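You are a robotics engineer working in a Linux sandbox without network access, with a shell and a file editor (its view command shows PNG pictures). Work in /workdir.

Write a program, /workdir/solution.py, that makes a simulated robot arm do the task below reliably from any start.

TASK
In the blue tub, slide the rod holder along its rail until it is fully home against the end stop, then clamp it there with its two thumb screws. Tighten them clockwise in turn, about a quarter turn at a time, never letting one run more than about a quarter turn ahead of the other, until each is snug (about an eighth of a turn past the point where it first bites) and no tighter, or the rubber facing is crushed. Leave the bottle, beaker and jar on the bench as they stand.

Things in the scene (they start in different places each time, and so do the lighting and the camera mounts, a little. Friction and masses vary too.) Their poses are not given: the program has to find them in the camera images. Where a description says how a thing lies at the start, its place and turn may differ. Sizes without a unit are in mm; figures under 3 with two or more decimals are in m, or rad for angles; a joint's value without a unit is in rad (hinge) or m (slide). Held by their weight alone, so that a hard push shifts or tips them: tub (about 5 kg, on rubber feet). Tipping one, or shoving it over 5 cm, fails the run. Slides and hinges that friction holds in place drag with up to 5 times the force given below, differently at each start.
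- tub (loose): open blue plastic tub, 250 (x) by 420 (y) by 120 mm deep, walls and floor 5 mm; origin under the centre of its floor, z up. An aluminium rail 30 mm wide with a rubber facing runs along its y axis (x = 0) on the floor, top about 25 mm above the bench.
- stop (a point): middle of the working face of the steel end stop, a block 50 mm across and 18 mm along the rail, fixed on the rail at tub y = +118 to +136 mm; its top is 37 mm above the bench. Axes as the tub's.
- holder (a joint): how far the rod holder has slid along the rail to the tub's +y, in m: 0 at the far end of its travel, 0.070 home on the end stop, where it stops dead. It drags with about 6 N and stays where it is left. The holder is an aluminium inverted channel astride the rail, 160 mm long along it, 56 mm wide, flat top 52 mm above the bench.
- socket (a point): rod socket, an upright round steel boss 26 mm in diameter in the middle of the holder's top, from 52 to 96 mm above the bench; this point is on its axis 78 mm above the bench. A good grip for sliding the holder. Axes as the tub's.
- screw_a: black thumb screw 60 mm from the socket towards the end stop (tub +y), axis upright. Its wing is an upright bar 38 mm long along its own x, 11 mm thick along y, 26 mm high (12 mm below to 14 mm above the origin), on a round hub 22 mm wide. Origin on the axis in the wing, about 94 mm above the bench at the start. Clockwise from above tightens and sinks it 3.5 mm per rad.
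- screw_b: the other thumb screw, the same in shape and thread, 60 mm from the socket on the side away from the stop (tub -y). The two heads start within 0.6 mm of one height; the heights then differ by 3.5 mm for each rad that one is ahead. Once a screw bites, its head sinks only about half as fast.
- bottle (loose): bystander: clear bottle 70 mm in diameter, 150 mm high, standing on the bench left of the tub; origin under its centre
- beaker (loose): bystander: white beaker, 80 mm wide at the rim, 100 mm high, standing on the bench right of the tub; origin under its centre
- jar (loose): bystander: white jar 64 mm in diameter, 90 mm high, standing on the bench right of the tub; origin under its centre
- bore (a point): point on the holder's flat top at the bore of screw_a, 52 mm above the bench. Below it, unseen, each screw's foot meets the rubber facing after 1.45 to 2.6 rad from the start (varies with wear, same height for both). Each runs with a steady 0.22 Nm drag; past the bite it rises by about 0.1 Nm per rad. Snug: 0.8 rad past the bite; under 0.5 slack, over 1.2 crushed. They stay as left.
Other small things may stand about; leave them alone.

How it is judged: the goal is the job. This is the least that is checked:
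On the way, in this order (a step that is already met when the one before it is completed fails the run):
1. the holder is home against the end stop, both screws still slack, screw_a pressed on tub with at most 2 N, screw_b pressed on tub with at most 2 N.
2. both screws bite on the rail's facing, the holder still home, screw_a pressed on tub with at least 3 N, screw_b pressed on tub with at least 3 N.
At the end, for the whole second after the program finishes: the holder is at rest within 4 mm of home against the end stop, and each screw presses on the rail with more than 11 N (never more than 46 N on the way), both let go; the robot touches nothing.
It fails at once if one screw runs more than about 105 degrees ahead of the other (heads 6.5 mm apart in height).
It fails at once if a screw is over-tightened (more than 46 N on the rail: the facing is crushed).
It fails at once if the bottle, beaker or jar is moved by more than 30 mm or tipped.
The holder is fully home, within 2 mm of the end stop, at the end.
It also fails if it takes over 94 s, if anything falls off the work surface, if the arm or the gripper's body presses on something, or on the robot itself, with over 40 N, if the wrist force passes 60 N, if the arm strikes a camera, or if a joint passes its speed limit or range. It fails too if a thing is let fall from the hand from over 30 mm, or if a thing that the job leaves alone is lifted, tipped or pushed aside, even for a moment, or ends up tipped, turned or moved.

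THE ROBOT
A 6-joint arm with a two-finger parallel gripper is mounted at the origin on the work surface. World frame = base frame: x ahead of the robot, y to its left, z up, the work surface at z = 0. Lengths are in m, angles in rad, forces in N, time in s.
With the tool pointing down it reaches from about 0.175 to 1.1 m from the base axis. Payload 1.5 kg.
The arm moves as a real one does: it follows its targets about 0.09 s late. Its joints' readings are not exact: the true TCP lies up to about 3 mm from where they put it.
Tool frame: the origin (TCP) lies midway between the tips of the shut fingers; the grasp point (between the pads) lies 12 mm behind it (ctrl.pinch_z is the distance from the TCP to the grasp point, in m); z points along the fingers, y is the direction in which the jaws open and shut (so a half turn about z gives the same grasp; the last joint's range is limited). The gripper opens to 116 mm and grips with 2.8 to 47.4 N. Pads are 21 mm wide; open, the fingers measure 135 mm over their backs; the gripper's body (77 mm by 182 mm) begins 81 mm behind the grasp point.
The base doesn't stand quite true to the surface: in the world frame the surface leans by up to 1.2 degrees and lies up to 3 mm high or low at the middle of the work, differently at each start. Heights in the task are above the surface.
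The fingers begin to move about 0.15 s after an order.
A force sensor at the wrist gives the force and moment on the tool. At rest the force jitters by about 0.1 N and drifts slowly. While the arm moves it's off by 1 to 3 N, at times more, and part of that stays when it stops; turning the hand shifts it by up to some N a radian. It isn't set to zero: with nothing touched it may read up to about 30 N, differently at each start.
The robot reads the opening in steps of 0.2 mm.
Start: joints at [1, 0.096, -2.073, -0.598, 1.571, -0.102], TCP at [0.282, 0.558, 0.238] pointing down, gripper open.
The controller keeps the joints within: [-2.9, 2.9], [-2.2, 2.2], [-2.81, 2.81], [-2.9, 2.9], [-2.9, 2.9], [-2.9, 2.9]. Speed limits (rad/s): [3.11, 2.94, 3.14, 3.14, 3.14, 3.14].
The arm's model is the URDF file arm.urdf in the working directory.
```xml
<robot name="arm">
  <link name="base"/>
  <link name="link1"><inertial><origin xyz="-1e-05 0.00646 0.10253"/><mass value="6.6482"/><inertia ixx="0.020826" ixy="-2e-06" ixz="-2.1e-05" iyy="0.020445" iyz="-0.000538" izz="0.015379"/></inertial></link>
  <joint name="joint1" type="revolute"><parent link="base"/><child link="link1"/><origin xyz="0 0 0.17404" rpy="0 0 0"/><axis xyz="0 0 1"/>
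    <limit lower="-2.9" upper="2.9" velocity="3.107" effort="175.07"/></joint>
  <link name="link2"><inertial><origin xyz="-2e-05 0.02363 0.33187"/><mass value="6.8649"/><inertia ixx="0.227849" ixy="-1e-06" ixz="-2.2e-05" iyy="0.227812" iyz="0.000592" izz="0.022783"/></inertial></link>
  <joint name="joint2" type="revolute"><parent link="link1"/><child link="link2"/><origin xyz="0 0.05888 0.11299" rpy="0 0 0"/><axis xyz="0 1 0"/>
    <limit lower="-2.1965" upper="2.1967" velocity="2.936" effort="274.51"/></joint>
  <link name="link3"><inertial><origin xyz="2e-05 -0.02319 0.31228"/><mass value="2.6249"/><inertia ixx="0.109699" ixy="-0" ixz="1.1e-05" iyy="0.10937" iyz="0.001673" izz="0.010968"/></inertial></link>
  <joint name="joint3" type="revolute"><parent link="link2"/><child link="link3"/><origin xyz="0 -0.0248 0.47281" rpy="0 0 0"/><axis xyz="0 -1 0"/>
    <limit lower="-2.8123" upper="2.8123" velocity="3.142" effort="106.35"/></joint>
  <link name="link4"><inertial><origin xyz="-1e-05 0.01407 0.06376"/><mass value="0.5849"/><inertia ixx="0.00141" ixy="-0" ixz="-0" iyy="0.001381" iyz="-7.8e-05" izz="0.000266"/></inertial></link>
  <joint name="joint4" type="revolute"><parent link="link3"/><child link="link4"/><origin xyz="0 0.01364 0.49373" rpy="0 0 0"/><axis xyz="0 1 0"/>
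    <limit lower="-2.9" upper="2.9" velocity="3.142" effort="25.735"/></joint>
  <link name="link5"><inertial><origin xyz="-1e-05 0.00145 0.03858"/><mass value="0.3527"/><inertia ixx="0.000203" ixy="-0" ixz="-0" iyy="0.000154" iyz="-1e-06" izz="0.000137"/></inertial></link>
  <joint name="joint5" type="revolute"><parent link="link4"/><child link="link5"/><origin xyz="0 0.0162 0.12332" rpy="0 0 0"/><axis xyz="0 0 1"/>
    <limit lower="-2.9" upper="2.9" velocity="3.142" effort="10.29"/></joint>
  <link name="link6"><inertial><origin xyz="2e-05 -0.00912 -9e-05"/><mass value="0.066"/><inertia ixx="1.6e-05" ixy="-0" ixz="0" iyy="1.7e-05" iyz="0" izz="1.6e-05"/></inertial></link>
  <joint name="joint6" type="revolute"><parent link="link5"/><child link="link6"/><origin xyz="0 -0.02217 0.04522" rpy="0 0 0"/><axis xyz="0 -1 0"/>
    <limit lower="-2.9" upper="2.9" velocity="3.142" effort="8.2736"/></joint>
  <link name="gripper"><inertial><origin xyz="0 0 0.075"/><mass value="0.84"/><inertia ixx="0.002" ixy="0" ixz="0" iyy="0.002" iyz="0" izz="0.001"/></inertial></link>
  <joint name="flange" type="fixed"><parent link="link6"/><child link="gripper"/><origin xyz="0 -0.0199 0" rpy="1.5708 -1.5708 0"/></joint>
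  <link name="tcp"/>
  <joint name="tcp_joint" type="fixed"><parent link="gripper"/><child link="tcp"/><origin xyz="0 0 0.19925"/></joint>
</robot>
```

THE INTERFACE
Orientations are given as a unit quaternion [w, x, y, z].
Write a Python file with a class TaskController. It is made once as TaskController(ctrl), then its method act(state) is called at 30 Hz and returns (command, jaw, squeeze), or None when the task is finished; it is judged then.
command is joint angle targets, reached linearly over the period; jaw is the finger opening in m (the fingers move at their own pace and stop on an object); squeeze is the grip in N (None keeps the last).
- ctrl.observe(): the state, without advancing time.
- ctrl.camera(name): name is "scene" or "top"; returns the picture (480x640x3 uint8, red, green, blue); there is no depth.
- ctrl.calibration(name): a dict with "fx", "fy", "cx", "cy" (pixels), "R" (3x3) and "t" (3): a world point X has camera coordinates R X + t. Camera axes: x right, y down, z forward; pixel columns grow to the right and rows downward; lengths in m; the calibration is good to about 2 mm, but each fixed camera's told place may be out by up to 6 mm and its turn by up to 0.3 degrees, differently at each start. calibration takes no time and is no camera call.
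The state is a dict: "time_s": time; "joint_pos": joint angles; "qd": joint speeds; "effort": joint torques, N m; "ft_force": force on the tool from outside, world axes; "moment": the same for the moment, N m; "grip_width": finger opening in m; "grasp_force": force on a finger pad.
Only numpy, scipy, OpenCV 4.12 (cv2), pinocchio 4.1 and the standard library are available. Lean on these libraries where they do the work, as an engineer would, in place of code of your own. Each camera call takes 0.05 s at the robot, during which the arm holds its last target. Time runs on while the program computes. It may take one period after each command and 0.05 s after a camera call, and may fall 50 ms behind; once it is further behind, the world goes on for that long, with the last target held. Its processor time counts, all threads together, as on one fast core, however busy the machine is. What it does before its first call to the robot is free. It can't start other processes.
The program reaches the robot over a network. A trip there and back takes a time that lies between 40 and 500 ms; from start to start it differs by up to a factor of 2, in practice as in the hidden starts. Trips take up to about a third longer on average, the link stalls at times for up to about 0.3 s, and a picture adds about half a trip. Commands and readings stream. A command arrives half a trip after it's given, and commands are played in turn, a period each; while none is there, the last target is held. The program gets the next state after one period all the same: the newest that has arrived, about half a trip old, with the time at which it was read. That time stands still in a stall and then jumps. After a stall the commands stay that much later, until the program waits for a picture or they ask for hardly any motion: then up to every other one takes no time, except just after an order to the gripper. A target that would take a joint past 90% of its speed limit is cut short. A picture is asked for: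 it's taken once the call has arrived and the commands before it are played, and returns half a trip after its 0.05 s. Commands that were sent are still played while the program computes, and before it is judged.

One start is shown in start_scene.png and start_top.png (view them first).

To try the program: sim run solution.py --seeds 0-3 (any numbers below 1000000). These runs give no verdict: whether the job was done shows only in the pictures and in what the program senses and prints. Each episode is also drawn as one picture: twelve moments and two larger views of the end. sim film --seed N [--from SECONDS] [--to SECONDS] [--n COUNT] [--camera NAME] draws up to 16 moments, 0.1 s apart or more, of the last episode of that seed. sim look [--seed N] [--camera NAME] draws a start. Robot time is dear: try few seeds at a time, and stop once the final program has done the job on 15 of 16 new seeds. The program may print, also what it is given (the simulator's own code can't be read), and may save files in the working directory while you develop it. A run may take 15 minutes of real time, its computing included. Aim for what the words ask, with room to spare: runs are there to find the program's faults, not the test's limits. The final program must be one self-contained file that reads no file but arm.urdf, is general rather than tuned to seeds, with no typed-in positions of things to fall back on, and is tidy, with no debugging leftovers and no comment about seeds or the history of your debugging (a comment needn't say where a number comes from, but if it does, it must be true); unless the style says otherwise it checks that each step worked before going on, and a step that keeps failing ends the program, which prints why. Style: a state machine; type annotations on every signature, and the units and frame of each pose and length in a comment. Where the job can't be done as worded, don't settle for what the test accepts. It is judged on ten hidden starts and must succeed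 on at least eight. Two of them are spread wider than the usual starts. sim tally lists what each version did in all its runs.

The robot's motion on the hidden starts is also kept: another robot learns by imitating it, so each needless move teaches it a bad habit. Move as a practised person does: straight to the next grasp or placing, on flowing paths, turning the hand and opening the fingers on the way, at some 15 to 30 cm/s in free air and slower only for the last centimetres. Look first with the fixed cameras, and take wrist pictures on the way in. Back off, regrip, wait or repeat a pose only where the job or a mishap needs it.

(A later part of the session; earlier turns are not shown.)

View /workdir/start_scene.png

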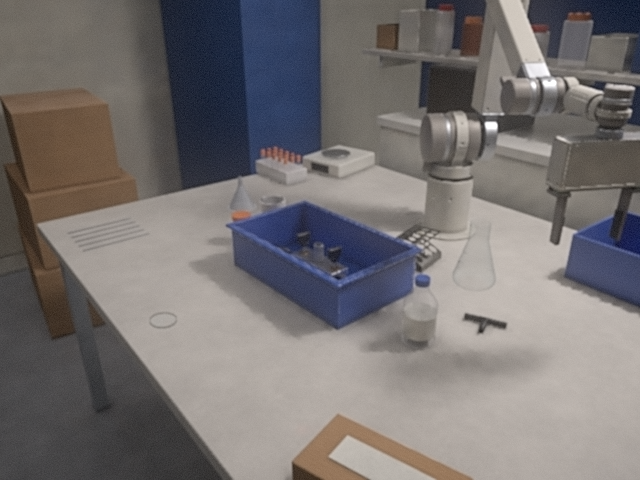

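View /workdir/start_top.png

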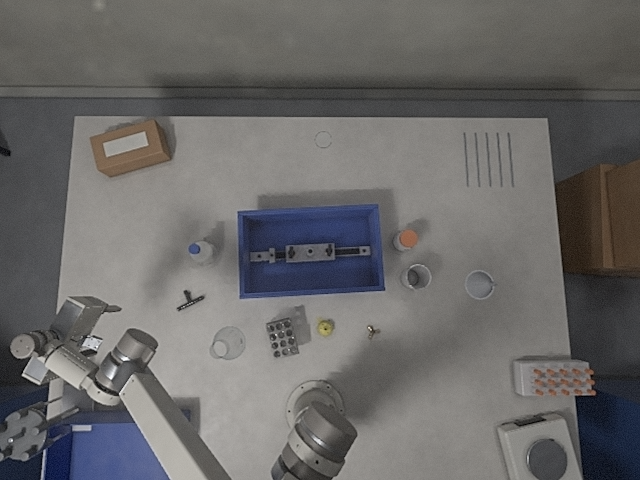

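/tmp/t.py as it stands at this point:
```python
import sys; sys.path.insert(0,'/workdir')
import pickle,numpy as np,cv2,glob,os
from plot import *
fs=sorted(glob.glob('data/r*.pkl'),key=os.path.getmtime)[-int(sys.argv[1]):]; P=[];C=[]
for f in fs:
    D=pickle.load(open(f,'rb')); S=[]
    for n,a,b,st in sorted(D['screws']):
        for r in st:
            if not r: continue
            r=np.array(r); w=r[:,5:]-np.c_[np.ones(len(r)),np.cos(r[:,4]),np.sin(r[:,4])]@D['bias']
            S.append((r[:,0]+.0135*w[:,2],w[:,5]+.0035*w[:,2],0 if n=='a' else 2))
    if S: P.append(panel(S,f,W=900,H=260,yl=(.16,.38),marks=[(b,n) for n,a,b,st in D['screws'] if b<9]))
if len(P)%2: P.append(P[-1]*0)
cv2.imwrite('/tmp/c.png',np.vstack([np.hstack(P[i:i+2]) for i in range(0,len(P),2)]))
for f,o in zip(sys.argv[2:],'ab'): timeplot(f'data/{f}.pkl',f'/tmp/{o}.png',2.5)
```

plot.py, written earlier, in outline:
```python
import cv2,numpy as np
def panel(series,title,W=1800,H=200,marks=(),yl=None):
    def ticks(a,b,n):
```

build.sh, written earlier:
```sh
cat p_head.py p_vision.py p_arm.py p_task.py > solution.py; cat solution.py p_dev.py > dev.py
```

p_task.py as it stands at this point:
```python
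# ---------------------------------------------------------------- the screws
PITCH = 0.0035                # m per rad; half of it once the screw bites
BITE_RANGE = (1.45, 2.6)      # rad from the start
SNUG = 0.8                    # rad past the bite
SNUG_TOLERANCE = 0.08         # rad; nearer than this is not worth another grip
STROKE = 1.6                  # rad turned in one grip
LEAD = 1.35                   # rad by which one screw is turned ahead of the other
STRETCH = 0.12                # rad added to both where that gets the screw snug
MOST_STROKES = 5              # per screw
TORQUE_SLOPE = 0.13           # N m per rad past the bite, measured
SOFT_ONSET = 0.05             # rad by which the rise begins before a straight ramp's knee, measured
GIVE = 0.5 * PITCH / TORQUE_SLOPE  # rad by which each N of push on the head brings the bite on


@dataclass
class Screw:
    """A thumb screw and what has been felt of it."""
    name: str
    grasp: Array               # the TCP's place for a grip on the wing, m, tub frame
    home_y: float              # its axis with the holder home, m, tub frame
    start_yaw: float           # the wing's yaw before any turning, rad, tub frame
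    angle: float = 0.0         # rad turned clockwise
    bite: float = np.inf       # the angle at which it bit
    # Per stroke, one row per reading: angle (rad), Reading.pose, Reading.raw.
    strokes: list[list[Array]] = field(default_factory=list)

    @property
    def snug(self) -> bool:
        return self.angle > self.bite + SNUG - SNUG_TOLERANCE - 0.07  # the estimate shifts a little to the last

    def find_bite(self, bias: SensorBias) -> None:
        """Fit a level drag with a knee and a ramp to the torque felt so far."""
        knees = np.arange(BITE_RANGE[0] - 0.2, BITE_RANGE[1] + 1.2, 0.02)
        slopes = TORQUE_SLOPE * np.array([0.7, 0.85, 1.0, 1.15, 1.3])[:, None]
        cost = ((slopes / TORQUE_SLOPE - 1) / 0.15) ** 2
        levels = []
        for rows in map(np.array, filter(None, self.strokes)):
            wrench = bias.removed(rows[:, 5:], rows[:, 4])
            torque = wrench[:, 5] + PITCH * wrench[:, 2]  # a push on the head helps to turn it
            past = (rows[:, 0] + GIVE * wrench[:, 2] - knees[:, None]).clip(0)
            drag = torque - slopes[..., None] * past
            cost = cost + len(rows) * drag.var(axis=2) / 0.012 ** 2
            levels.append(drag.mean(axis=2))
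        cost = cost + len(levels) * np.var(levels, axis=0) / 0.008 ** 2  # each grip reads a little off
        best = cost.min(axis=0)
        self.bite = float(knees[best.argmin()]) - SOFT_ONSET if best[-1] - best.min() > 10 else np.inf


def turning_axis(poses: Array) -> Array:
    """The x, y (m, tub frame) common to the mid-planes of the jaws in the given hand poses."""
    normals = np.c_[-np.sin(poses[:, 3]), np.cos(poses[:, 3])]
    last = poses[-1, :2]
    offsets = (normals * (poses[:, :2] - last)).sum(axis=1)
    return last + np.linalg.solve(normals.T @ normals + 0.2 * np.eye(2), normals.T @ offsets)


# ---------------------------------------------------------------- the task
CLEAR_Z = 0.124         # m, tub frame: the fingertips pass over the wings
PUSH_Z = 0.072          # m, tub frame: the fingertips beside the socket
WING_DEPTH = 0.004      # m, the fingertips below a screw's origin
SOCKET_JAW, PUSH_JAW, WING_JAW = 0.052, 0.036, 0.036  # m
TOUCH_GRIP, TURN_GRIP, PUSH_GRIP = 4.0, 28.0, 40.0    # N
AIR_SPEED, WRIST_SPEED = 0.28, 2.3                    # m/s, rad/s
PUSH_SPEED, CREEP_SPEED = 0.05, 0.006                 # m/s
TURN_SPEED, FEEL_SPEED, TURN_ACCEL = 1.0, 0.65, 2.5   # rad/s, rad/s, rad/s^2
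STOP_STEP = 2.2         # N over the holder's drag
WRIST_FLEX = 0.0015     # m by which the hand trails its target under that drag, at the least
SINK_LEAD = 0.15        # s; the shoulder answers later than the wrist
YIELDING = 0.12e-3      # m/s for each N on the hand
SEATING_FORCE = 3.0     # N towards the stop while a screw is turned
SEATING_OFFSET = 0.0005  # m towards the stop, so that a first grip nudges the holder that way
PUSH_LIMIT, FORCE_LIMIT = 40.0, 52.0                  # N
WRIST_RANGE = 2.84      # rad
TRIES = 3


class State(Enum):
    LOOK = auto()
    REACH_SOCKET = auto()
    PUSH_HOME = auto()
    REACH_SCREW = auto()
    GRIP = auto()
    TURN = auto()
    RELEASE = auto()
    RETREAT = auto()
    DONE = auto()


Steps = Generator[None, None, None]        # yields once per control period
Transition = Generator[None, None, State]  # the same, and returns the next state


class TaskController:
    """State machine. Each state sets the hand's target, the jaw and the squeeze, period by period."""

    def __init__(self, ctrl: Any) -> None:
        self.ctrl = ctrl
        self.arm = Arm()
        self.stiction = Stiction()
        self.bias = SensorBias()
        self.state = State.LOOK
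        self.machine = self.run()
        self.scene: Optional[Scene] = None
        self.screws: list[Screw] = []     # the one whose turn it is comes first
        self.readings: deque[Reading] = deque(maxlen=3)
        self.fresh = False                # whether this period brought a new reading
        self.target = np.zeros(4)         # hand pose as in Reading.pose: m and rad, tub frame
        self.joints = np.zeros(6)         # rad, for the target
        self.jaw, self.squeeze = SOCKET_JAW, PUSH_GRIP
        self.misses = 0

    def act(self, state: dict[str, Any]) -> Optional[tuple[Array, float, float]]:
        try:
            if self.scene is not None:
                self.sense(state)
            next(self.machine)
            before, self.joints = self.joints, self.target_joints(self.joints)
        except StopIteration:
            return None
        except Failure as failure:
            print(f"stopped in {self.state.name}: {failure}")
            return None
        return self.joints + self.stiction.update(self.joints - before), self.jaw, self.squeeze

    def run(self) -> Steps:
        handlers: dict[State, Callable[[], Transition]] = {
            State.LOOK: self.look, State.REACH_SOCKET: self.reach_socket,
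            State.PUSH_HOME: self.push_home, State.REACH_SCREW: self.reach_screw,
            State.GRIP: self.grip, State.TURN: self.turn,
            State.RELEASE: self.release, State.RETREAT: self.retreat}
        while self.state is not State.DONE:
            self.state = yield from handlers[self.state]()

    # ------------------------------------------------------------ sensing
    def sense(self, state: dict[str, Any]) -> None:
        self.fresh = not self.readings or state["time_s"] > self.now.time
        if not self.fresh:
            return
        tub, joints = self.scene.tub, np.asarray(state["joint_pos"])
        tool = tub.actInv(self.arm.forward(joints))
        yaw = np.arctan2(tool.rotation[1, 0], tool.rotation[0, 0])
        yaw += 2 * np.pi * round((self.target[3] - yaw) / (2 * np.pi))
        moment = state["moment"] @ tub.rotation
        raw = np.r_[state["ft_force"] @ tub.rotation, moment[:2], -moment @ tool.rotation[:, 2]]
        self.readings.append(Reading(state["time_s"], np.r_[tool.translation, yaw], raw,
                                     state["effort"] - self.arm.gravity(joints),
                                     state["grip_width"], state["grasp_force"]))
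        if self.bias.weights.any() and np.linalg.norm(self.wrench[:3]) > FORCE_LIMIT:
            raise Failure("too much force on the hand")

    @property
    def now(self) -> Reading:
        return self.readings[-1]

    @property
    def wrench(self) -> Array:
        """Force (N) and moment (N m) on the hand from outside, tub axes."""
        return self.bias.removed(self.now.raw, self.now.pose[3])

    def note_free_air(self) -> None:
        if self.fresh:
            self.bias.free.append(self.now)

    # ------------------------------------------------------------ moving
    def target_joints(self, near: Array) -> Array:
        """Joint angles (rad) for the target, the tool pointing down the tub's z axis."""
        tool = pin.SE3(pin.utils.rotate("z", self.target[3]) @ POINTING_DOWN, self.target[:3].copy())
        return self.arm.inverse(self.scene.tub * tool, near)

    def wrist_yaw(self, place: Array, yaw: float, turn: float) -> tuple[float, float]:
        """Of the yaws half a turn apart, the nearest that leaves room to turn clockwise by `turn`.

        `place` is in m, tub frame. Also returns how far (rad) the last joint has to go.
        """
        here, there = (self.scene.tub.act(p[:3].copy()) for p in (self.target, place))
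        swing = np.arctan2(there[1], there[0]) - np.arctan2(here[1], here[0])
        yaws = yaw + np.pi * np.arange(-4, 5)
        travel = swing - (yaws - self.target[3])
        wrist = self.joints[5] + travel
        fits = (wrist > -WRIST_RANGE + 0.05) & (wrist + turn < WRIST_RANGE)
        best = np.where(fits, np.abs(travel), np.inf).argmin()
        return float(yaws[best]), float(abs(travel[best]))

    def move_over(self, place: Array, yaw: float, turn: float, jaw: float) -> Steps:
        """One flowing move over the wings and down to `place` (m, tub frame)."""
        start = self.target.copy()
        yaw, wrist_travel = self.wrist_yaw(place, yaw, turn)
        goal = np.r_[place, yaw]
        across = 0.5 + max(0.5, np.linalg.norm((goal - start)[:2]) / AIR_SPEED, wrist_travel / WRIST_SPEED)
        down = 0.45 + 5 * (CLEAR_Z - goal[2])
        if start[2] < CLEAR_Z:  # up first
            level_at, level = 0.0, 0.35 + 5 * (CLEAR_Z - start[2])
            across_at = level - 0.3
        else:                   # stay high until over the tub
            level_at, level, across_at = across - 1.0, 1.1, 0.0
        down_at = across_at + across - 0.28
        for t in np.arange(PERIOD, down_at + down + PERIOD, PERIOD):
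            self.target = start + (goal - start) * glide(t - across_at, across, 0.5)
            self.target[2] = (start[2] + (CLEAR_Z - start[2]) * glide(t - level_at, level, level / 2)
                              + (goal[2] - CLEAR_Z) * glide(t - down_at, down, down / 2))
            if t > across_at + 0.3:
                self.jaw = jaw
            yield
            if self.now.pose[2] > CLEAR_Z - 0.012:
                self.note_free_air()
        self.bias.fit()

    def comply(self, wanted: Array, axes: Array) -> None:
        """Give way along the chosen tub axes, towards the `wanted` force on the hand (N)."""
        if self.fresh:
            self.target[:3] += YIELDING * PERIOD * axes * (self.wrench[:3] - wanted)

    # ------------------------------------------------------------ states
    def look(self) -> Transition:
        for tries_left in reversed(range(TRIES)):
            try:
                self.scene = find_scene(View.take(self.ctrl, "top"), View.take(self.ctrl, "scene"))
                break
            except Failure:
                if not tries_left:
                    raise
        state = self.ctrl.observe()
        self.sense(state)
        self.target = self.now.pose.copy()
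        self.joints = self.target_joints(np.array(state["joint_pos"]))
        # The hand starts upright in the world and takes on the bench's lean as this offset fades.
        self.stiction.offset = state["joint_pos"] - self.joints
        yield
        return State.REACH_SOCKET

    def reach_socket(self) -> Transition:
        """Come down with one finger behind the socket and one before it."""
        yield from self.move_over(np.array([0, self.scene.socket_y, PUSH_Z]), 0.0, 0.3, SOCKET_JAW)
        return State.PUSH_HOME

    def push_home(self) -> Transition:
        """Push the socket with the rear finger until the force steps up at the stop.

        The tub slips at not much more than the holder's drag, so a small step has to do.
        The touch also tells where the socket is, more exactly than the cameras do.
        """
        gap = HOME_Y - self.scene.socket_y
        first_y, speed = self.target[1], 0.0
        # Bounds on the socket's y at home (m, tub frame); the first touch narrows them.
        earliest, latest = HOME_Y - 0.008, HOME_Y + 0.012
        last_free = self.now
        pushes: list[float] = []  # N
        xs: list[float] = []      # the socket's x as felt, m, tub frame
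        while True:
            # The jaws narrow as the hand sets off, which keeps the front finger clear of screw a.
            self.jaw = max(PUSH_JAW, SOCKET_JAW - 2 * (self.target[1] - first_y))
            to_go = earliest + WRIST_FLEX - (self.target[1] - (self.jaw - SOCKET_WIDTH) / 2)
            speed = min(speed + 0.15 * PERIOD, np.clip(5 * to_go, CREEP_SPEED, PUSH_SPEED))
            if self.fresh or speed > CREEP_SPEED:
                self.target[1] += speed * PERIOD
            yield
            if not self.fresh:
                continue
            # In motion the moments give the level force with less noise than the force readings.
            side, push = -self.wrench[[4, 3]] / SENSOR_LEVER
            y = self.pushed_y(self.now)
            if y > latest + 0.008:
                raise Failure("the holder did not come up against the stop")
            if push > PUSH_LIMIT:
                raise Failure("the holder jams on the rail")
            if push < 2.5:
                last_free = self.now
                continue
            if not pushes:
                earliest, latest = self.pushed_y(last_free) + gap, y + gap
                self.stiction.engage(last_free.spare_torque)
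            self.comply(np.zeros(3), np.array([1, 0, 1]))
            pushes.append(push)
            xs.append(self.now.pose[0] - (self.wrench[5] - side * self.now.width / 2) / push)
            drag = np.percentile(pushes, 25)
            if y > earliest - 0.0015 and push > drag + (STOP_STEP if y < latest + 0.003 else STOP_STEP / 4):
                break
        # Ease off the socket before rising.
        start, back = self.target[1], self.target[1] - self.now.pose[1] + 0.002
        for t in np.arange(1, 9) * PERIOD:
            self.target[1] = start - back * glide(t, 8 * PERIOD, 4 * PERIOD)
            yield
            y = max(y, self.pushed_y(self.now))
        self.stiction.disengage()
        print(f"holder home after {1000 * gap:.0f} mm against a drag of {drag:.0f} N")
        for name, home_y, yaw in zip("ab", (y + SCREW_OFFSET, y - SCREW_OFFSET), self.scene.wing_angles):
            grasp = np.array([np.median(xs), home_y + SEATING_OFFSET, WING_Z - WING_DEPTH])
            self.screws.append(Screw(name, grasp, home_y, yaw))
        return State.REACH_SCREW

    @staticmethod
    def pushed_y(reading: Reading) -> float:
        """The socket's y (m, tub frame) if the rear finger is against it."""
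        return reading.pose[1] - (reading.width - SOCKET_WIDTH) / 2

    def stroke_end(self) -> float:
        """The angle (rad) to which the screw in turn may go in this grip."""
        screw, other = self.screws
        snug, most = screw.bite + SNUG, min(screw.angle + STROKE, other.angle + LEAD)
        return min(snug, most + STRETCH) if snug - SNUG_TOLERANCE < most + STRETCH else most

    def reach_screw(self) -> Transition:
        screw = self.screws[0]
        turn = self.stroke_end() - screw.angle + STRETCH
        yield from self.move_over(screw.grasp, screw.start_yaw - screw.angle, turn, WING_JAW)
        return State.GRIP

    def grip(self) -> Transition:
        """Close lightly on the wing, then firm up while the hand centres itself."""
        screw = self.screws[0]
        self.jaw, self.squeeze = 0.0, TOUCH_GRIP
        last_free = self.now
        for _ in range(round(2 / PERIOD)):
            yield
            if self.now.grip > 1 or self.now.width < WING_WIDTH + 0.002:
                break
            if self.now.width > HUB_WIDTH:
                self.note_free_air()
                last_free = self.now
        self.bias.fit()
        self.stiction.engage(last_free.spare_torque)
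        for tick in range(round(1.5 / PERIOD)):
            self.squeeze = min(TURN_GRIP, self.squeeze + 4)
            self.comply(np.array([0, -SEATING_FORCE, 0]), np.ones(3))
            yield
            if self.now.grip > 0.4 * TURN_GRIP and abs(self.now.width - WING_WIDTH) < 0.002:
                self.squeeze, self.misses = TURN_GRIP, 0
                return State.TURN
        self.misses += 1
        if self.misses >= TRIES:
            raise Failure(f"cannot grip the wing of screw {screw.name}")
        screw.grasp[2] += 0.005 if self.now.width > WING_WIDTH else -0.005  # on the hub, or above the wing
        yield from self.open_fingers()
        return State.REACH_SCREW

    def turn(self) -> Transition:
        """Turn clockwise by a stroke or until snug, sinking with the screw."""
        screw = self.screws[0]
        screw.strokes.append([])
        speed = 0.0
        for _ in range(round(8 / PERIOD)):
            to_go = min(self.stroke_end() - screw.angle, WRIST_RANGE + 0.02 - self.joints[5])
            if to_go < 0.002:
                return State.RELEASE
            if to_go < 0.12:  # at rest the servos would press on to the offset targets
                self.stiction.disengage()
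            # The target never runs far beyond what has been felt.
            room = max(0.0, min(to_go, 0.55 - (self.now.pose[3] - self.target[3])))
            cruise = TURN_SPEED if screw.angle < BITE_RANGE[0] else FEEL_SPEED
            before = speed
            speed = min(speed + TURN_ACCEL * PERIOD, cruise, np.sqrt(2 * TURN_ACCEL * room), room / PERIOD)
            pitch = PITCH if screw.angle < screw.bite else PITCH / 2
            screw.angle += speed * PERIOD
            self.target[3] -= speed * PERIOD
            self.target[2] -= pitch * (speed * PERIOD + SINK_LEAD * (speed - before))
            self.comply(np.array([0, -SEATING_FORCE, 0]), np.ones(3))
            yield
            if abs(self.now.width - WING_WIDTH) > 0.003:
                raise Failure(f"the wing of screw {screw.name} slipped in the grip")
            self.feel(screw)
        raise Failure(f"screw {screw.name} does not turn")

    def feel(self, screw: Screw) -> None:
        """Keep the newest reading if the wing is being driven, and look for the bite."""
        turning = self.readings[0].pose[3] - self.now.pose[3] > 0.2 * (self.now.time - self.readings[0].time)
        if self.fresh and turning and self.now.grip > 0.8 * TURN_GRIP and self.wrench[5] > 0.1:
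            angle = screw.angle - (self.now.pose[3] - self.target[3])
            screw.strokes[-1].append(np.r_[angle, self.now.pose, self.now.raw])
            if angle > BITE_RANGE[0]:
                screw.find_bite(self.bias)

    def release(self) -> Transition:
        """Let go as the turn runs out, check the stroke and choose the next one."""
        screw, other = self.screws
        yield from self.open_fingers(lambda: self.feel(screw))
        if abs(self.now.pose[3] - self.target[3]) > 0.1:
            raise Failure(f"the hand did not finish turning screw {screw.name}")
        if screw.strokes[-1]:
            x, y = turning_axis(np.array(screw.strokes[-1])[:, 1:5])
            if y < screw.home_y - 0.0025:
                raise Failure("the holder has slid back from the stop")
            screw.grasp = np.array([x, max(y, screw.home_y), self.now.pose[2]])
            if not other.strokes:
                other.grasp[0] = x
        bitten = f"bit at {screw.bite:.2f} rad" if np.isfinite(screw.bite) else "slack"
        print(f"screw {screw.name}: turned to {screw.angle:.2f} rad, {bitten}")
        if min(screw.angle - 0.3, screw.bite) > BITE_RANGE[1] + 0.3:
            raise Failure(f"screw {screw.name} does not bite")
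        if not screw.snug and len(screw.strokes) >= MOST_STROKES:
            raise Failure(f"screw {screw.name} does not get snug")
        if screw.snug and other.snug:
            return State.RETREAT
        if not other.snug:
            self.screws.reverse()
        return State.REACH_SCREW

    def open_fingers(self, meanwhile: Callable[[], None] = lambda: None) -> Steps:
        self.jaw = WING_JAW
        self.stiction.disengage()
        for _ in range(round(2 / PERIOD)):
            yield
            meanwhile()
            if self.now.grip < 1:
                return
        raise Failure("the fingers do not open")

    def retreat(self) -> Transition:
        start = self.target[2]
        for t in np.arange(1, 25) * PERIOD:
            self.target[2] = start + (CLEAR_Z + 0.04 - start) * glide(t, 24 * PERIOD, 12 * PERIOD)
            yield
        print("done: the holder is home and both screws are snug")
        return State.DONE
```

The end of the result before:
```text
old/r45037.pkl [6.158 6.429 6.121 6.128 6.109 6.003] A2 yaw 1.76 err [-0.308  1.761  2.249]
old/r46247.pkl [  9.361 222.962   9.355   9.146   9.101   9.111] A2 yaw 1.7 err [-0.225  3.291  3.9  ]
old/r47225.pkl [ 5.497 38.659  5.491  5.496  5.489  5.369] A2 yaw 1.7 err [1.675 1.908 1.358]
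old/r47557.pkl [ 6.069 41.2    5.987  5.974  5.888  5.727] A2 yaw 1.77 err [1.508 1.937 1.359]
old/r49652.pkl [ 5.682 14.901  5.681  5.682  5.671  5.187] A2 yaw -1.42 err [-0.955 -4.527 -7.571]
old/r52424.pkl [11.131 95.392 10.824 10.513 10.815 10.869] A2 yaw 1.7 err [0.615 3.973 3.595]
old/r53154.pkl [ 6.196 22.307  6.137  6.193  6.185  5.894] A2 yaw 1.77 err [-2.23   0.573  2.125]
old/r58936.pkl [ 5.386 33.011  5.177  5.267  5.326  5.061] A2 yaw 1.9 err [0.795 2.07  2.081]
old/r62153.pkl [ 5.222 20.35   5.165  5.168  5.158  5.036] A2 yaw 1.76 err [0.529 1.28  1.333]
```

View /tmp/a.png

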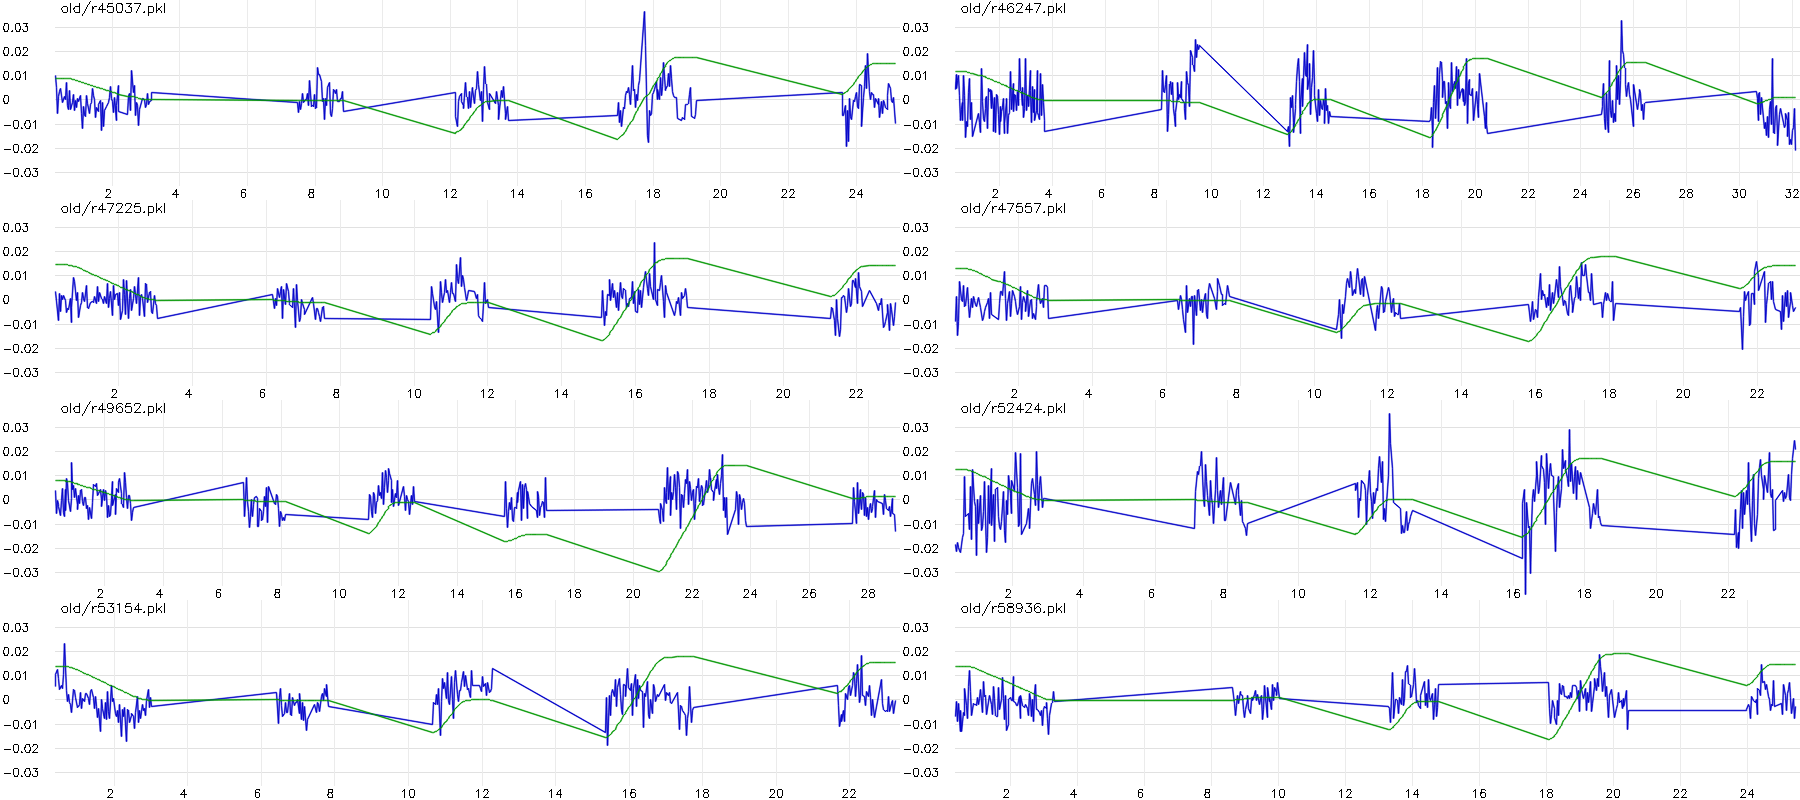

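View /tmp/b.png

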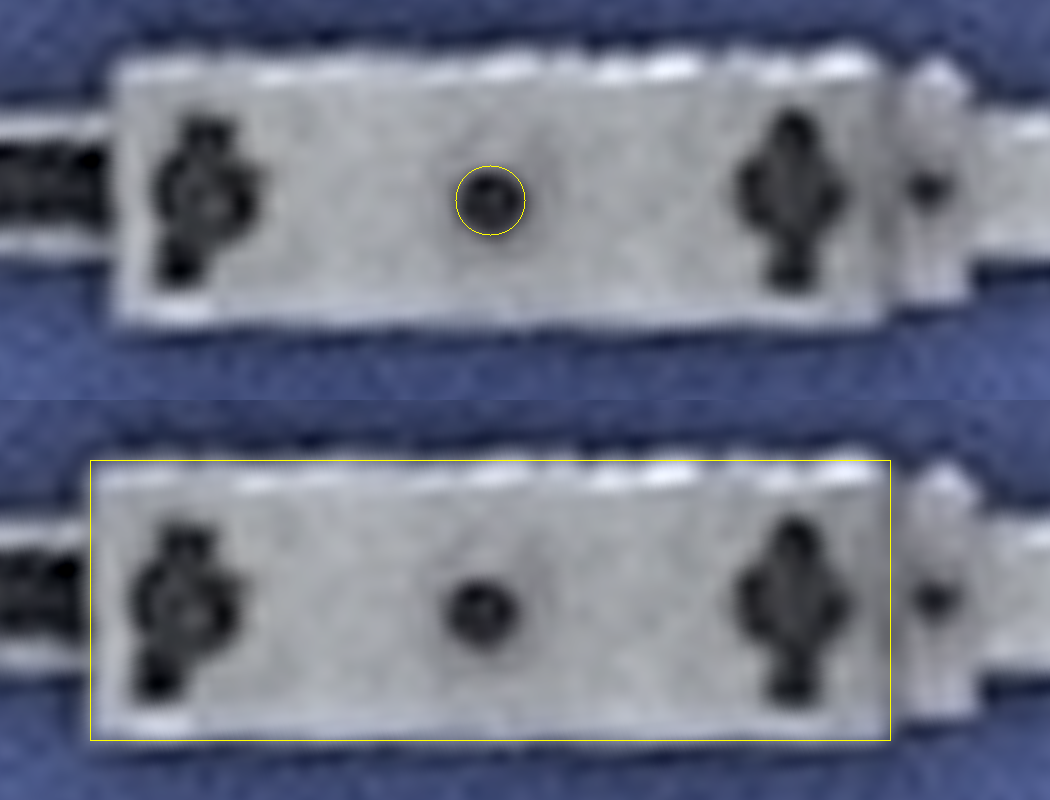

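```bash
cd /workdir; python - <<'E'
def sub(f,*pairs):
    s=open(f).read()
    for a,b in pairs:
        assert s.count(a)==1,a
        s=s.replace(a,b)
    open(f,'w').write(s)
sub('p_task.py',
('''    def stroke_end(self) -> float:
        """The angle (rad) to which the screw in turn may go in this grip."""''','''    def stroke_end(self, start: float) -> float:
        """The angle (rad) to which the screw in turn may go in a grip taken at angle `start`."""'''),
("min(screw.angle + STROKE,","min(start + STROKE,"),
("turn = self.stroke_end() -","turn = self.stroke_end(screw.angle) -"),
("        speed = 0.0\n        for _ in range(round(8","        start, speed = screw.angle, 0.0\n        for _ in range(round(8"),
("min(self.stroke_end() - screw.angle, WRIST","min(self.stroke_end(start) - screw.angle, WRIST"),
("for tick in range(round(1.5","for _ in range(round(1.5"),
)
E
rm data/r*.pkl; sh build.sh; sim run dev.py --seeds 100-107 | grep -v drawn; python /tmp/t.py 8
```

View /tmp/c.png

```text
seed 100: ran (31.17 s, 0.11 s of it while the program computed)
  peaks (forces smoothed over 0.04 s; joint_speed as a share of its limit): {'wrist_N': 19.34, 'joint_speed': 0.73}
  printed:
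    holder home after 25 mm against a drag of 12 N
    screw a: turned to 1.35 rad, slack
    screw b: turned to 1.60 rad, slack
    screw a: turned to 2.84 rad, bit at 2.06 rad
    screw b: turned to 2.80 rad, bit at 2.06 rad
    done: the holder is home and both screws are snug
    Fz -16.0 4.0 Fy back 3.3 rail peak 29.0
    END 26.7333 grasp-home [('b', 4.3, 0.0), ('a', 3.7, 0.0)]
    r55630 CHECK gap mm 0.25 tub moved [ 0.1  0.5 -0.1] wing err [-0.06, 0.02] past [0.74, 0.78]
seed 101: ran (33.17 s, 0.11 s of it while the program computed)
  peaks (forces smoothed over 0.04 s; joint_speed as a share of its limit): {'wrist_N': 15.06, 'joint_speed': 0.73}
  printed:
    holder home after 53 mm against a drag of 6 N
    screw a: turned to 1.35 rad, slack
    screw b: turned to 1.60 rad, slack
    screw a: turned to 3.07 rad, bit at 2.32 rad
    screw b: turned to 3.00 rad, bit at 2.18 rad
    done: the holder is home and both screws are snug
    Fz -15.0 5.0 Fy back 0.7 rail peak 33.0
    END 28.7833 grasp-home [('b', 1.2, 0.0), ('a', 1.8, 0.2)]
    r56458 CHECK gap mm 0.25 tub moved [-0.1  0.  -0.1] wing err [0.03, 0.07] past [0.82, 0.75]
seed 102: ran (35.73 s, 0.18 s of it while the program computed)
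  peaks (forces smoothed over 0.04 s; joint_speed as a share of its limit): {'wrist_N': 18.19, 'joint_speed': 0.74}
  printed:
    holder home after 28 mm against a drag of 12 N
    screw a: turned to 1.35 rad, slack
    screw b: turned to 1.60 rad, slack
    screw a: turned to 2.95 rad, bit at 2.40 rad
    screw b: turned to 3.04 rad, bit at 2.24 rad
    screw a: turned to 3.18 rad, bit at 2.38 rad
    done: the holder is home and both screws are snug
    Fz -15.0 12.0 Fy back 1.2 rail peak 27.0
    END 31.3 grasp-home [('a', 0.4, 0.1), ('b', 1.4, 0.1)]
    r43361 CHECK gap mm 0.5 tub moved [-0.3 -0.2 -0.1] wing err [0.0, 0.02] past [0.8, 0.8]
seed 103: ran (36.28 s, 0.16 s of it while the program computed)
  peaks (forces smoothed over 0.04 s; joint_speed as a share of its limit): {'wrist_N': 17.57, 'joint_speed': 0.73}
  printed:
    holder home after 59 mm against a drag of 11 N
    screw a: turned to 1.35 rad, slack
    screw b: turned to 1.60 rad, slack
    screw a: turned to 2.95 rad, bit at 2.46 rad
    screw b: turned to 3.28 rad, bit at 2.44 rad
    screw a: turned to 3.22 rad, bit at 2.48 rad
    done: the holder is home and both screws are snug
    Fz -8.0 16.0 Fy back 2.9 rail peak 30.0
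    END 31.875 grasp-home [('a', 1.0, 0.3), ('b', 1.1, 0.0)]
    r46268 CHECK gap mm 0.75 tub moved [-0.2  0.7 -0.3] wing err [0.01, 0.05] past [0.74, 0.84]
seed 104: ran (32.87 s, 0.11 s of it while the program computed)
  peaks (forces smoothed over 0.04 s; joint_speed as a share of its limit): {'wrist_N': 17.48, 'joint_speed': 0.74}
  printed:
    holder home after 53 mm against a drag of 12 N
    screw a: turned to 1.35 rad, slack
    screw b: turned to 1.60 rad, slack
    screw a: turned to 3.07 rad, bit at 2.30 rad
    screw b: turned to 3.11 rad, bit at 2.30 rad
    done: the holder is home and both screws are snug
    Fz -16.0 4.0 Fy back 2.0 rail peak 33.0
    END 28.45 grasp-home [('b', 6.4, 0.0), ('a', 6.0, 0.0)]
    r52386 CHECK gap mm 0.25 tub moved [-0.1  0.  -0.1] wing err [0.03, 0.07] past [0.81, 0.77]
seed 105: ran (33.23 s, 0.2 s of it while the program computed)
  peaks (forces smoothed over 0.04 s; joint_speed as a share of its limit): {'wrist_N': 19.62, 'joint_speed': 0.73}
  printed:
    holder home after 48 mm against a drag of 12 N
    screw a: turned to 1.35 rad, slack
    screw b: turned to 1.60 rad, slack
    screw a: turned to 3.04 rad, bit at 2.24 rad
    screw b: turned to 3.00 rad, bit at 2.20 rad
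    done: the holder is home and both screws are snug
    Fz -18.0 3.0 Fy back 2.3 rail peak 34.0
    END 28.6583 grasp-home [('b', 1.0, 0.0), ('a', 0.6, 0.0)]
    r59026 CHECK gap mm -0.25 tub moved [-0. -0.  0.] wing err [0.16, 0.03] past [0.8, 0.8]
seed 106: ran (33.12 s, 0.1 s of it while the program computed)
  peaks (forces smoothed over 0.04 s; joint_speed as a share of its limit): {'wrist_N': 17.05, 'joint_speed': 0.73}
  printed:
    holder home after 38 mm against a drag of 12 N
    screw a: turned to 1.35 rad, slack
    screw b: turned to 1.60 rad, slack
    screw a: turned to 2.96 rad, bit at 2.20 rad
    screw b: turned to 2.94 rad, bit at 2.12 rad
    done: the holder is home and both screws are snug
    Fz -15.0 2.0 Fy back 1.6 rail peak 31.0
    END 28.6167 grasp-home [('b', 3.0, 0.3), ('a', 3.0, 0.5)]
    r53950 CHECK gap mm 1.25 tub moved [-0.6  2.3  0. ] wing err [0.05, 0.04] past [0.82, 0.76]
seed 107: ran (36.63 s, 0.09 s of it while the program computed)
  peaks (forces smoothed over 0.04 s; joint_speed as a share of its limit): {'wrist_N': 18.97, 'joint_speed': 0.73}
  printed:
    holder home after 57 mm against a drag of 6 N
    screw a: turned to 1.35 rad, slack
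    screw b: turned to 1.60 rad, bit at 1.26 rad
    screw a: turned to 2.95 rad, bit at 2.44 rad
    screw b: turned to 3.04 rad, bit at 2.26 rad
    screw a: turned to 3.21 rad, bit at 2.44 rad
    done: the holder is home and both screws are snug
    Fz -15.0 1.0 Fy back 5.3 rail peak 39.0
    END 32.1583 grasp-home [('a', 1.9, 0.0), ('b', 2.4, 0.0)]
    r66802 CHECK gap mm 1.0 tub moved [-0.1 -0.1  0. ] wing err [0.05, 0.0] past [0.77, 0.78]
8 run
```

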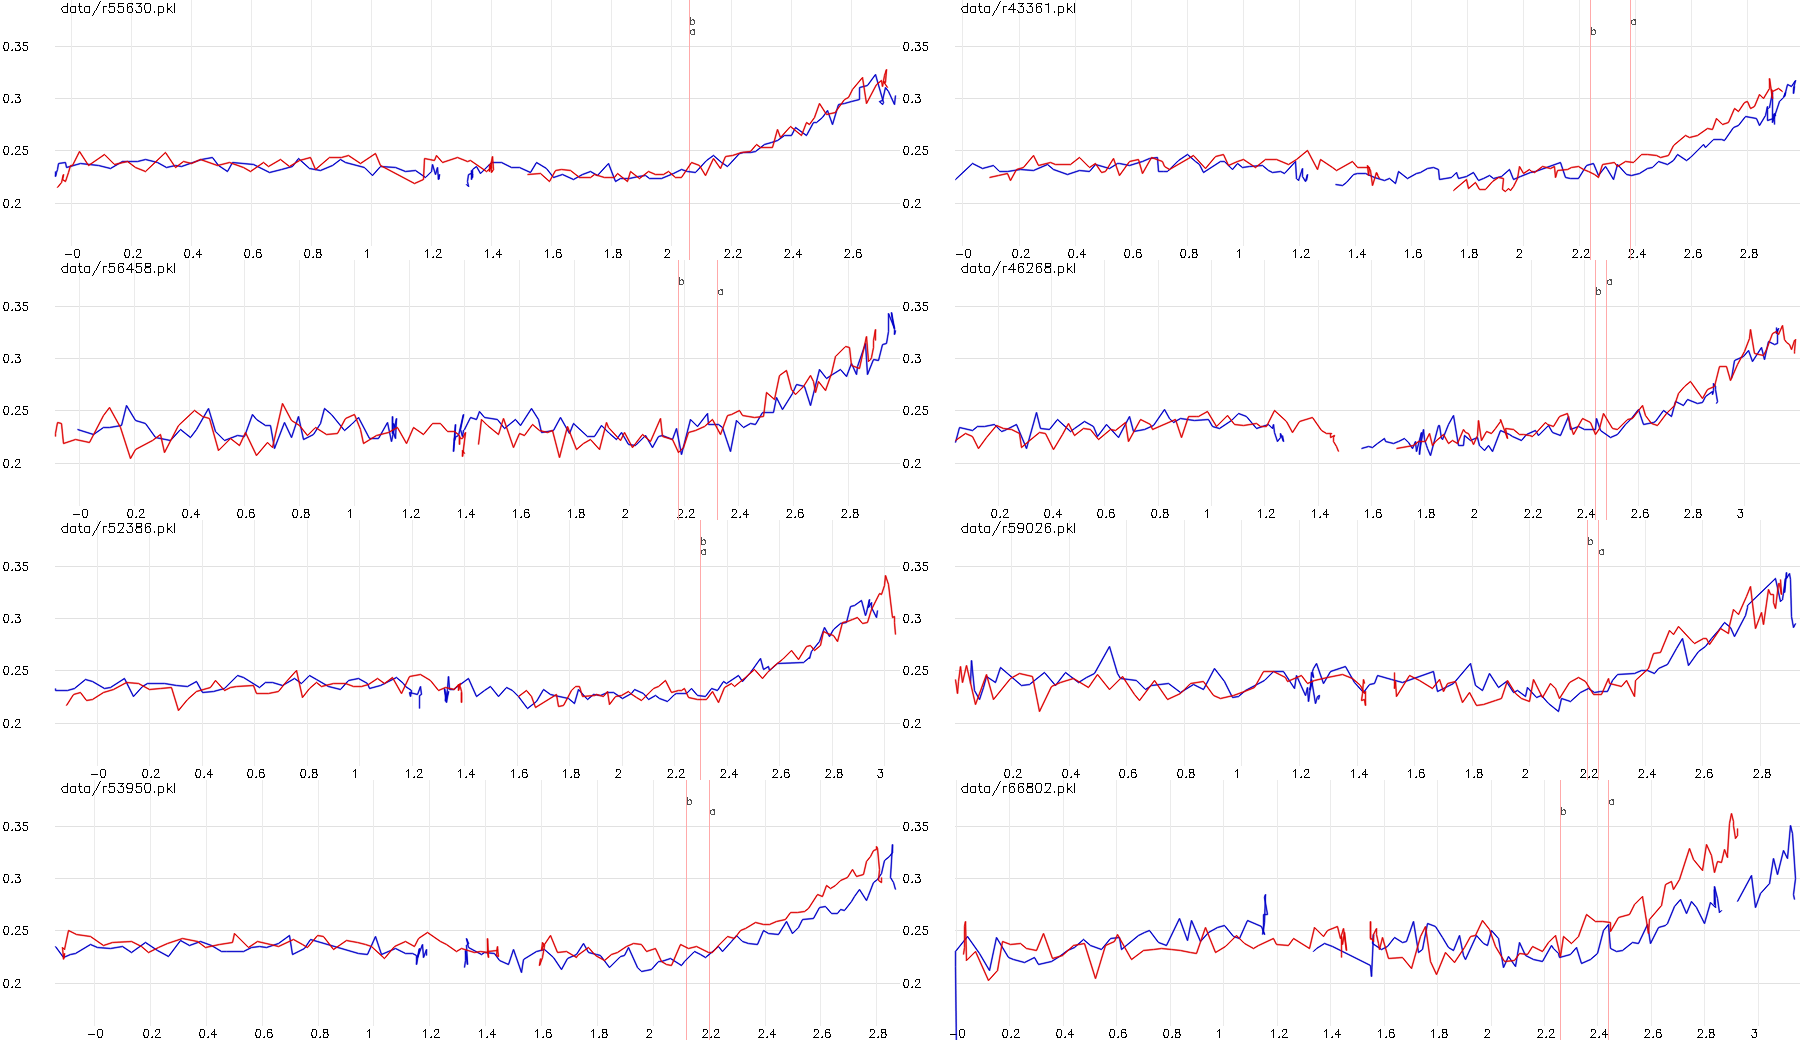

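```bash
cd /workdir; cat > /tmp/g.py <<'E'
import sys; sys.path.insert(0,'/workdir')
import pickle,numpy as np,glob,os,solution as S
for f in sorted(glob.glob('data/r*.pkl'),key=os.path.getmtime):
    D=pickle.load(open(f,'rb'))
    class C:
        def calibration(s,n): return D['cal'][n]
        def camera(s,n): return D[n]
    a,b=S.View.take(C(),'top'),S.View.take(C(),'scene'); tub,(top,_)=S.fit_tub([a,b],S.rough_tub(a))
    def dot(y,z,r):
        g=np.arange(-r,r+1e-6,.00025)
        for _ in range(3):
            p=top.plan(tub,g,y+g,z).mean(2); w=((p.min()+np.percentile(p,70))/2-p).clip(0); y+=(w.sum(1)@g)/w.sum()
        return y
    bore,bolt=dot(.038,.096,.009),dot(.127,.038,.006)
    ax={n:[round(S.turning_axis(np.array(s)[:,1:5])[1]*1e3,1) for s in st if s] for n,_,_,st in D['screws']}
    print(f,'gap by rim %.2f by bolt %.2f'%((.038-bore)*1e3,(bolt-bore-.089)*1e3),{k:list(map(float,v)) for k,v in sorted(ax.items())})
E
python /tmp/g.py; python -c "
import plot; plot.timeplot('data/r66802.pkl','/tmp/a.png',2.5)"; sim film --seed 107 --from 2 --to 14 --n 16 --camera scene
```

View /tmp/a.png

```text
data/r55630.pkl gap by rim -0.05 by bolt -0.80 {'a': [109.2, 109.1], 'b': [-11.3, -11.2]}
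data/r43361.pkl gap by rim -0.71 by bolt -0.42 {'a': [98.0, 97.6, 97.5], 'b': [-22.5, -22.5]}
data/r56458.pkl gap by rim -0.26 by bolt -1.04 {'a': [98.9, 98.7], 'b': [-21.5, -21.9]}
data/r46268.pkl gap by rim 0.23 by bolt -1.65 {'a': [95.5, 95.5, 95.4], 'b': [-24.9, -24.9]}
data/r52386.pkl gap by rim -0.72 by bolt -1.85 {'a': [101.0, 101.0], 'b': [-19.2, -19.0]}
data/r59026.pkl gap by rim -0.84 by bolt -0.47 {'a': [97.8, 97.5], 'b': [-22.9, -22.7]}
data/r53950.pkl gap by rim 0.56 by bolt -0.64 {'a': [106.1, 106.1], 'b': [-14.3, -14.2]}
data/r66802.pkl gap by rim -0.22 by bolt -0.70 {'a': [104.4, 104.3, 104.1], 'b': [-16.2, -16.1]}
picture: /workdir/pics/part_0_107.png
```

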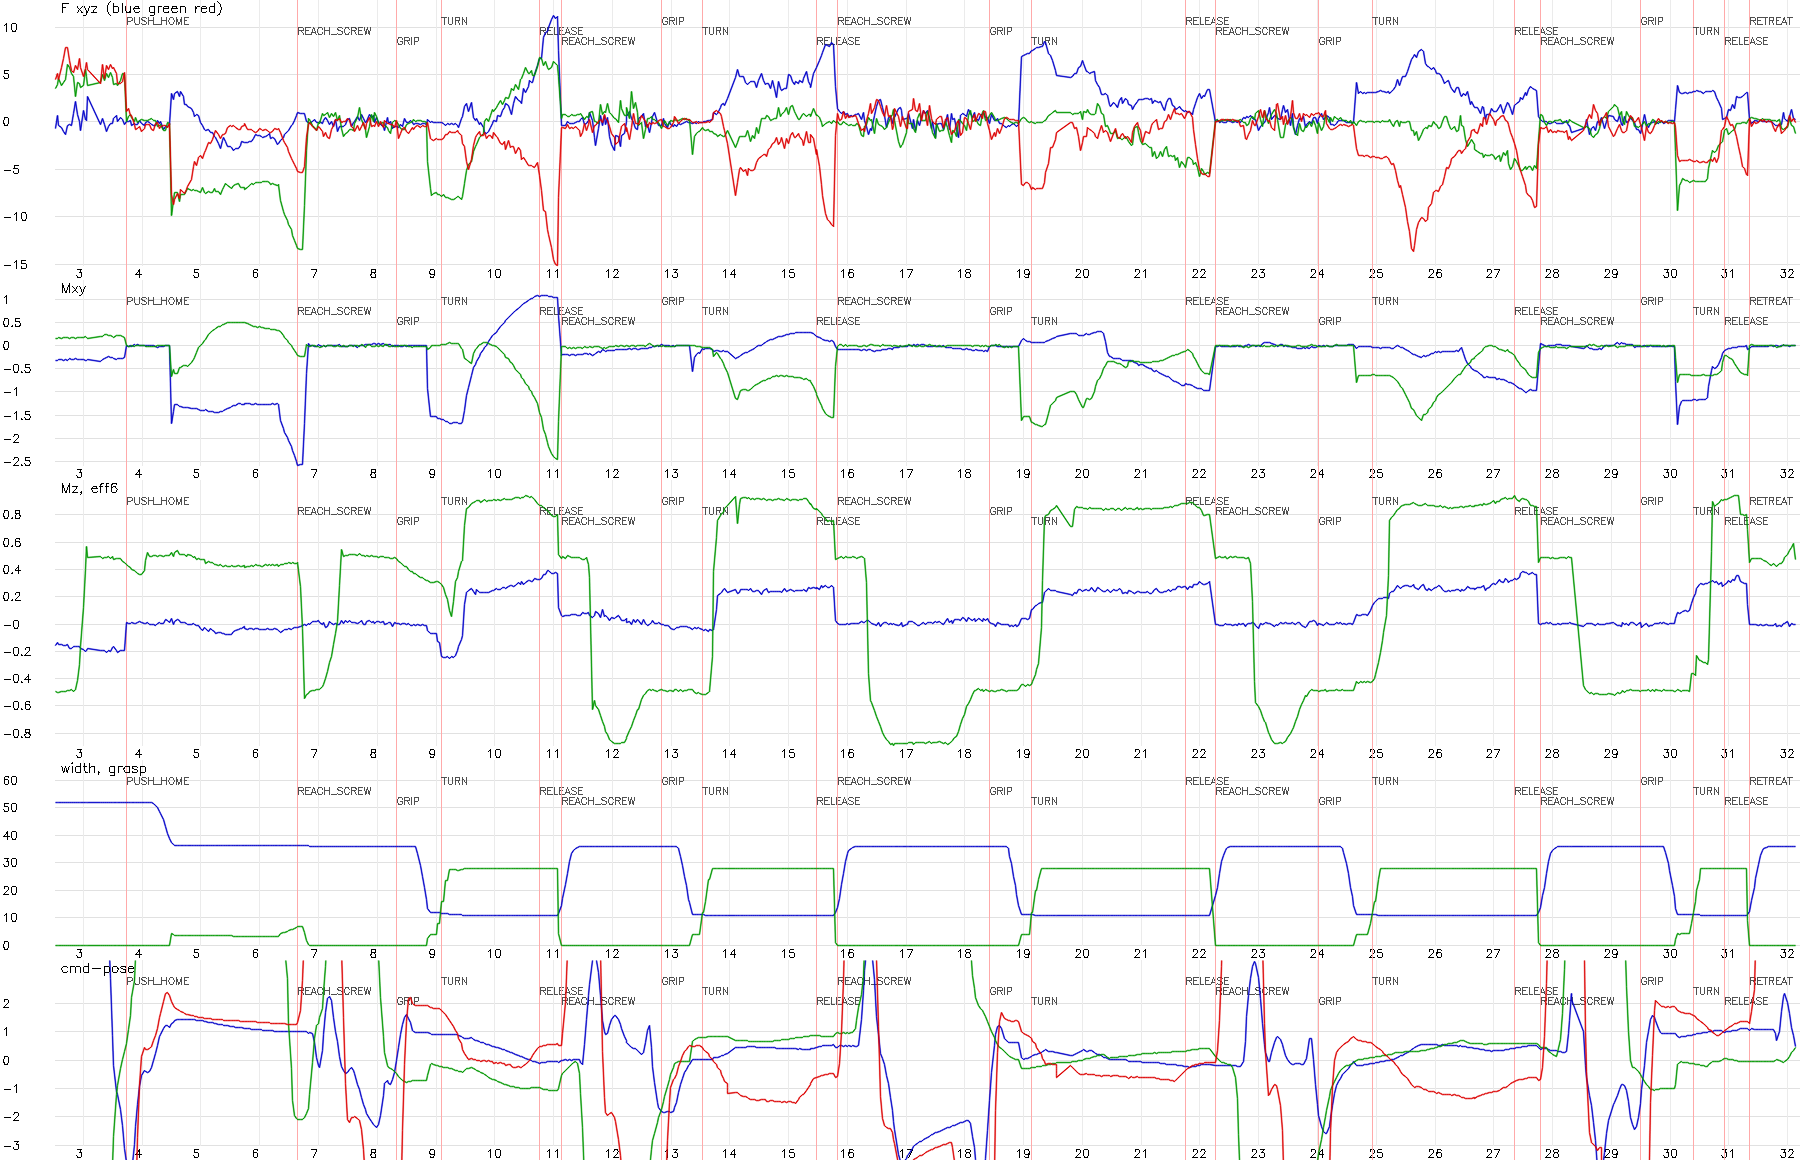

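```bash
cd /workdir; cat > /tmp/h.py <<'E'
import sys; sys.path.insert(0,'/workdir')
import pickle,numpy as np,glob,solution as S
E=[]
for f in glob.glob('data/r*.pkl')+glob.glob('old/r*.pkl'):
    D=pickle.load(open(f,'rb')); P=np.array([l['pose'] for l in D['log'] if l['tag']=='TURN' and l['name']=='a' and l['grasp_force']>20])
    if len(P): E.append(D['tub'][:2,:2]@(S.turning_axis(P)-[0,.098])*1e3)
E=np.array(E); print(E.round(1).T,len(E),E.mean(0),E.std(0))
E
python /tmp/h.py
```

View /workdir/pics/part_0_107.png

```text
[[ 1.4  7.2  1.5  1.9  0.8  6.6  3.2  1.1  3.   7.7  3.3  3.9 -0.5  3.1
   5.8  3.8  0.9]
 [ 6.6  9.4 -2.2  1.  -0.3  1.4  8.  -0.5  4.7  5.4  2.8 -1.2 -0.9  4.
   4.2  6.3  3.8]] 17 [3.22518739 3.10082763] [2.34482911 3.34806069]
```

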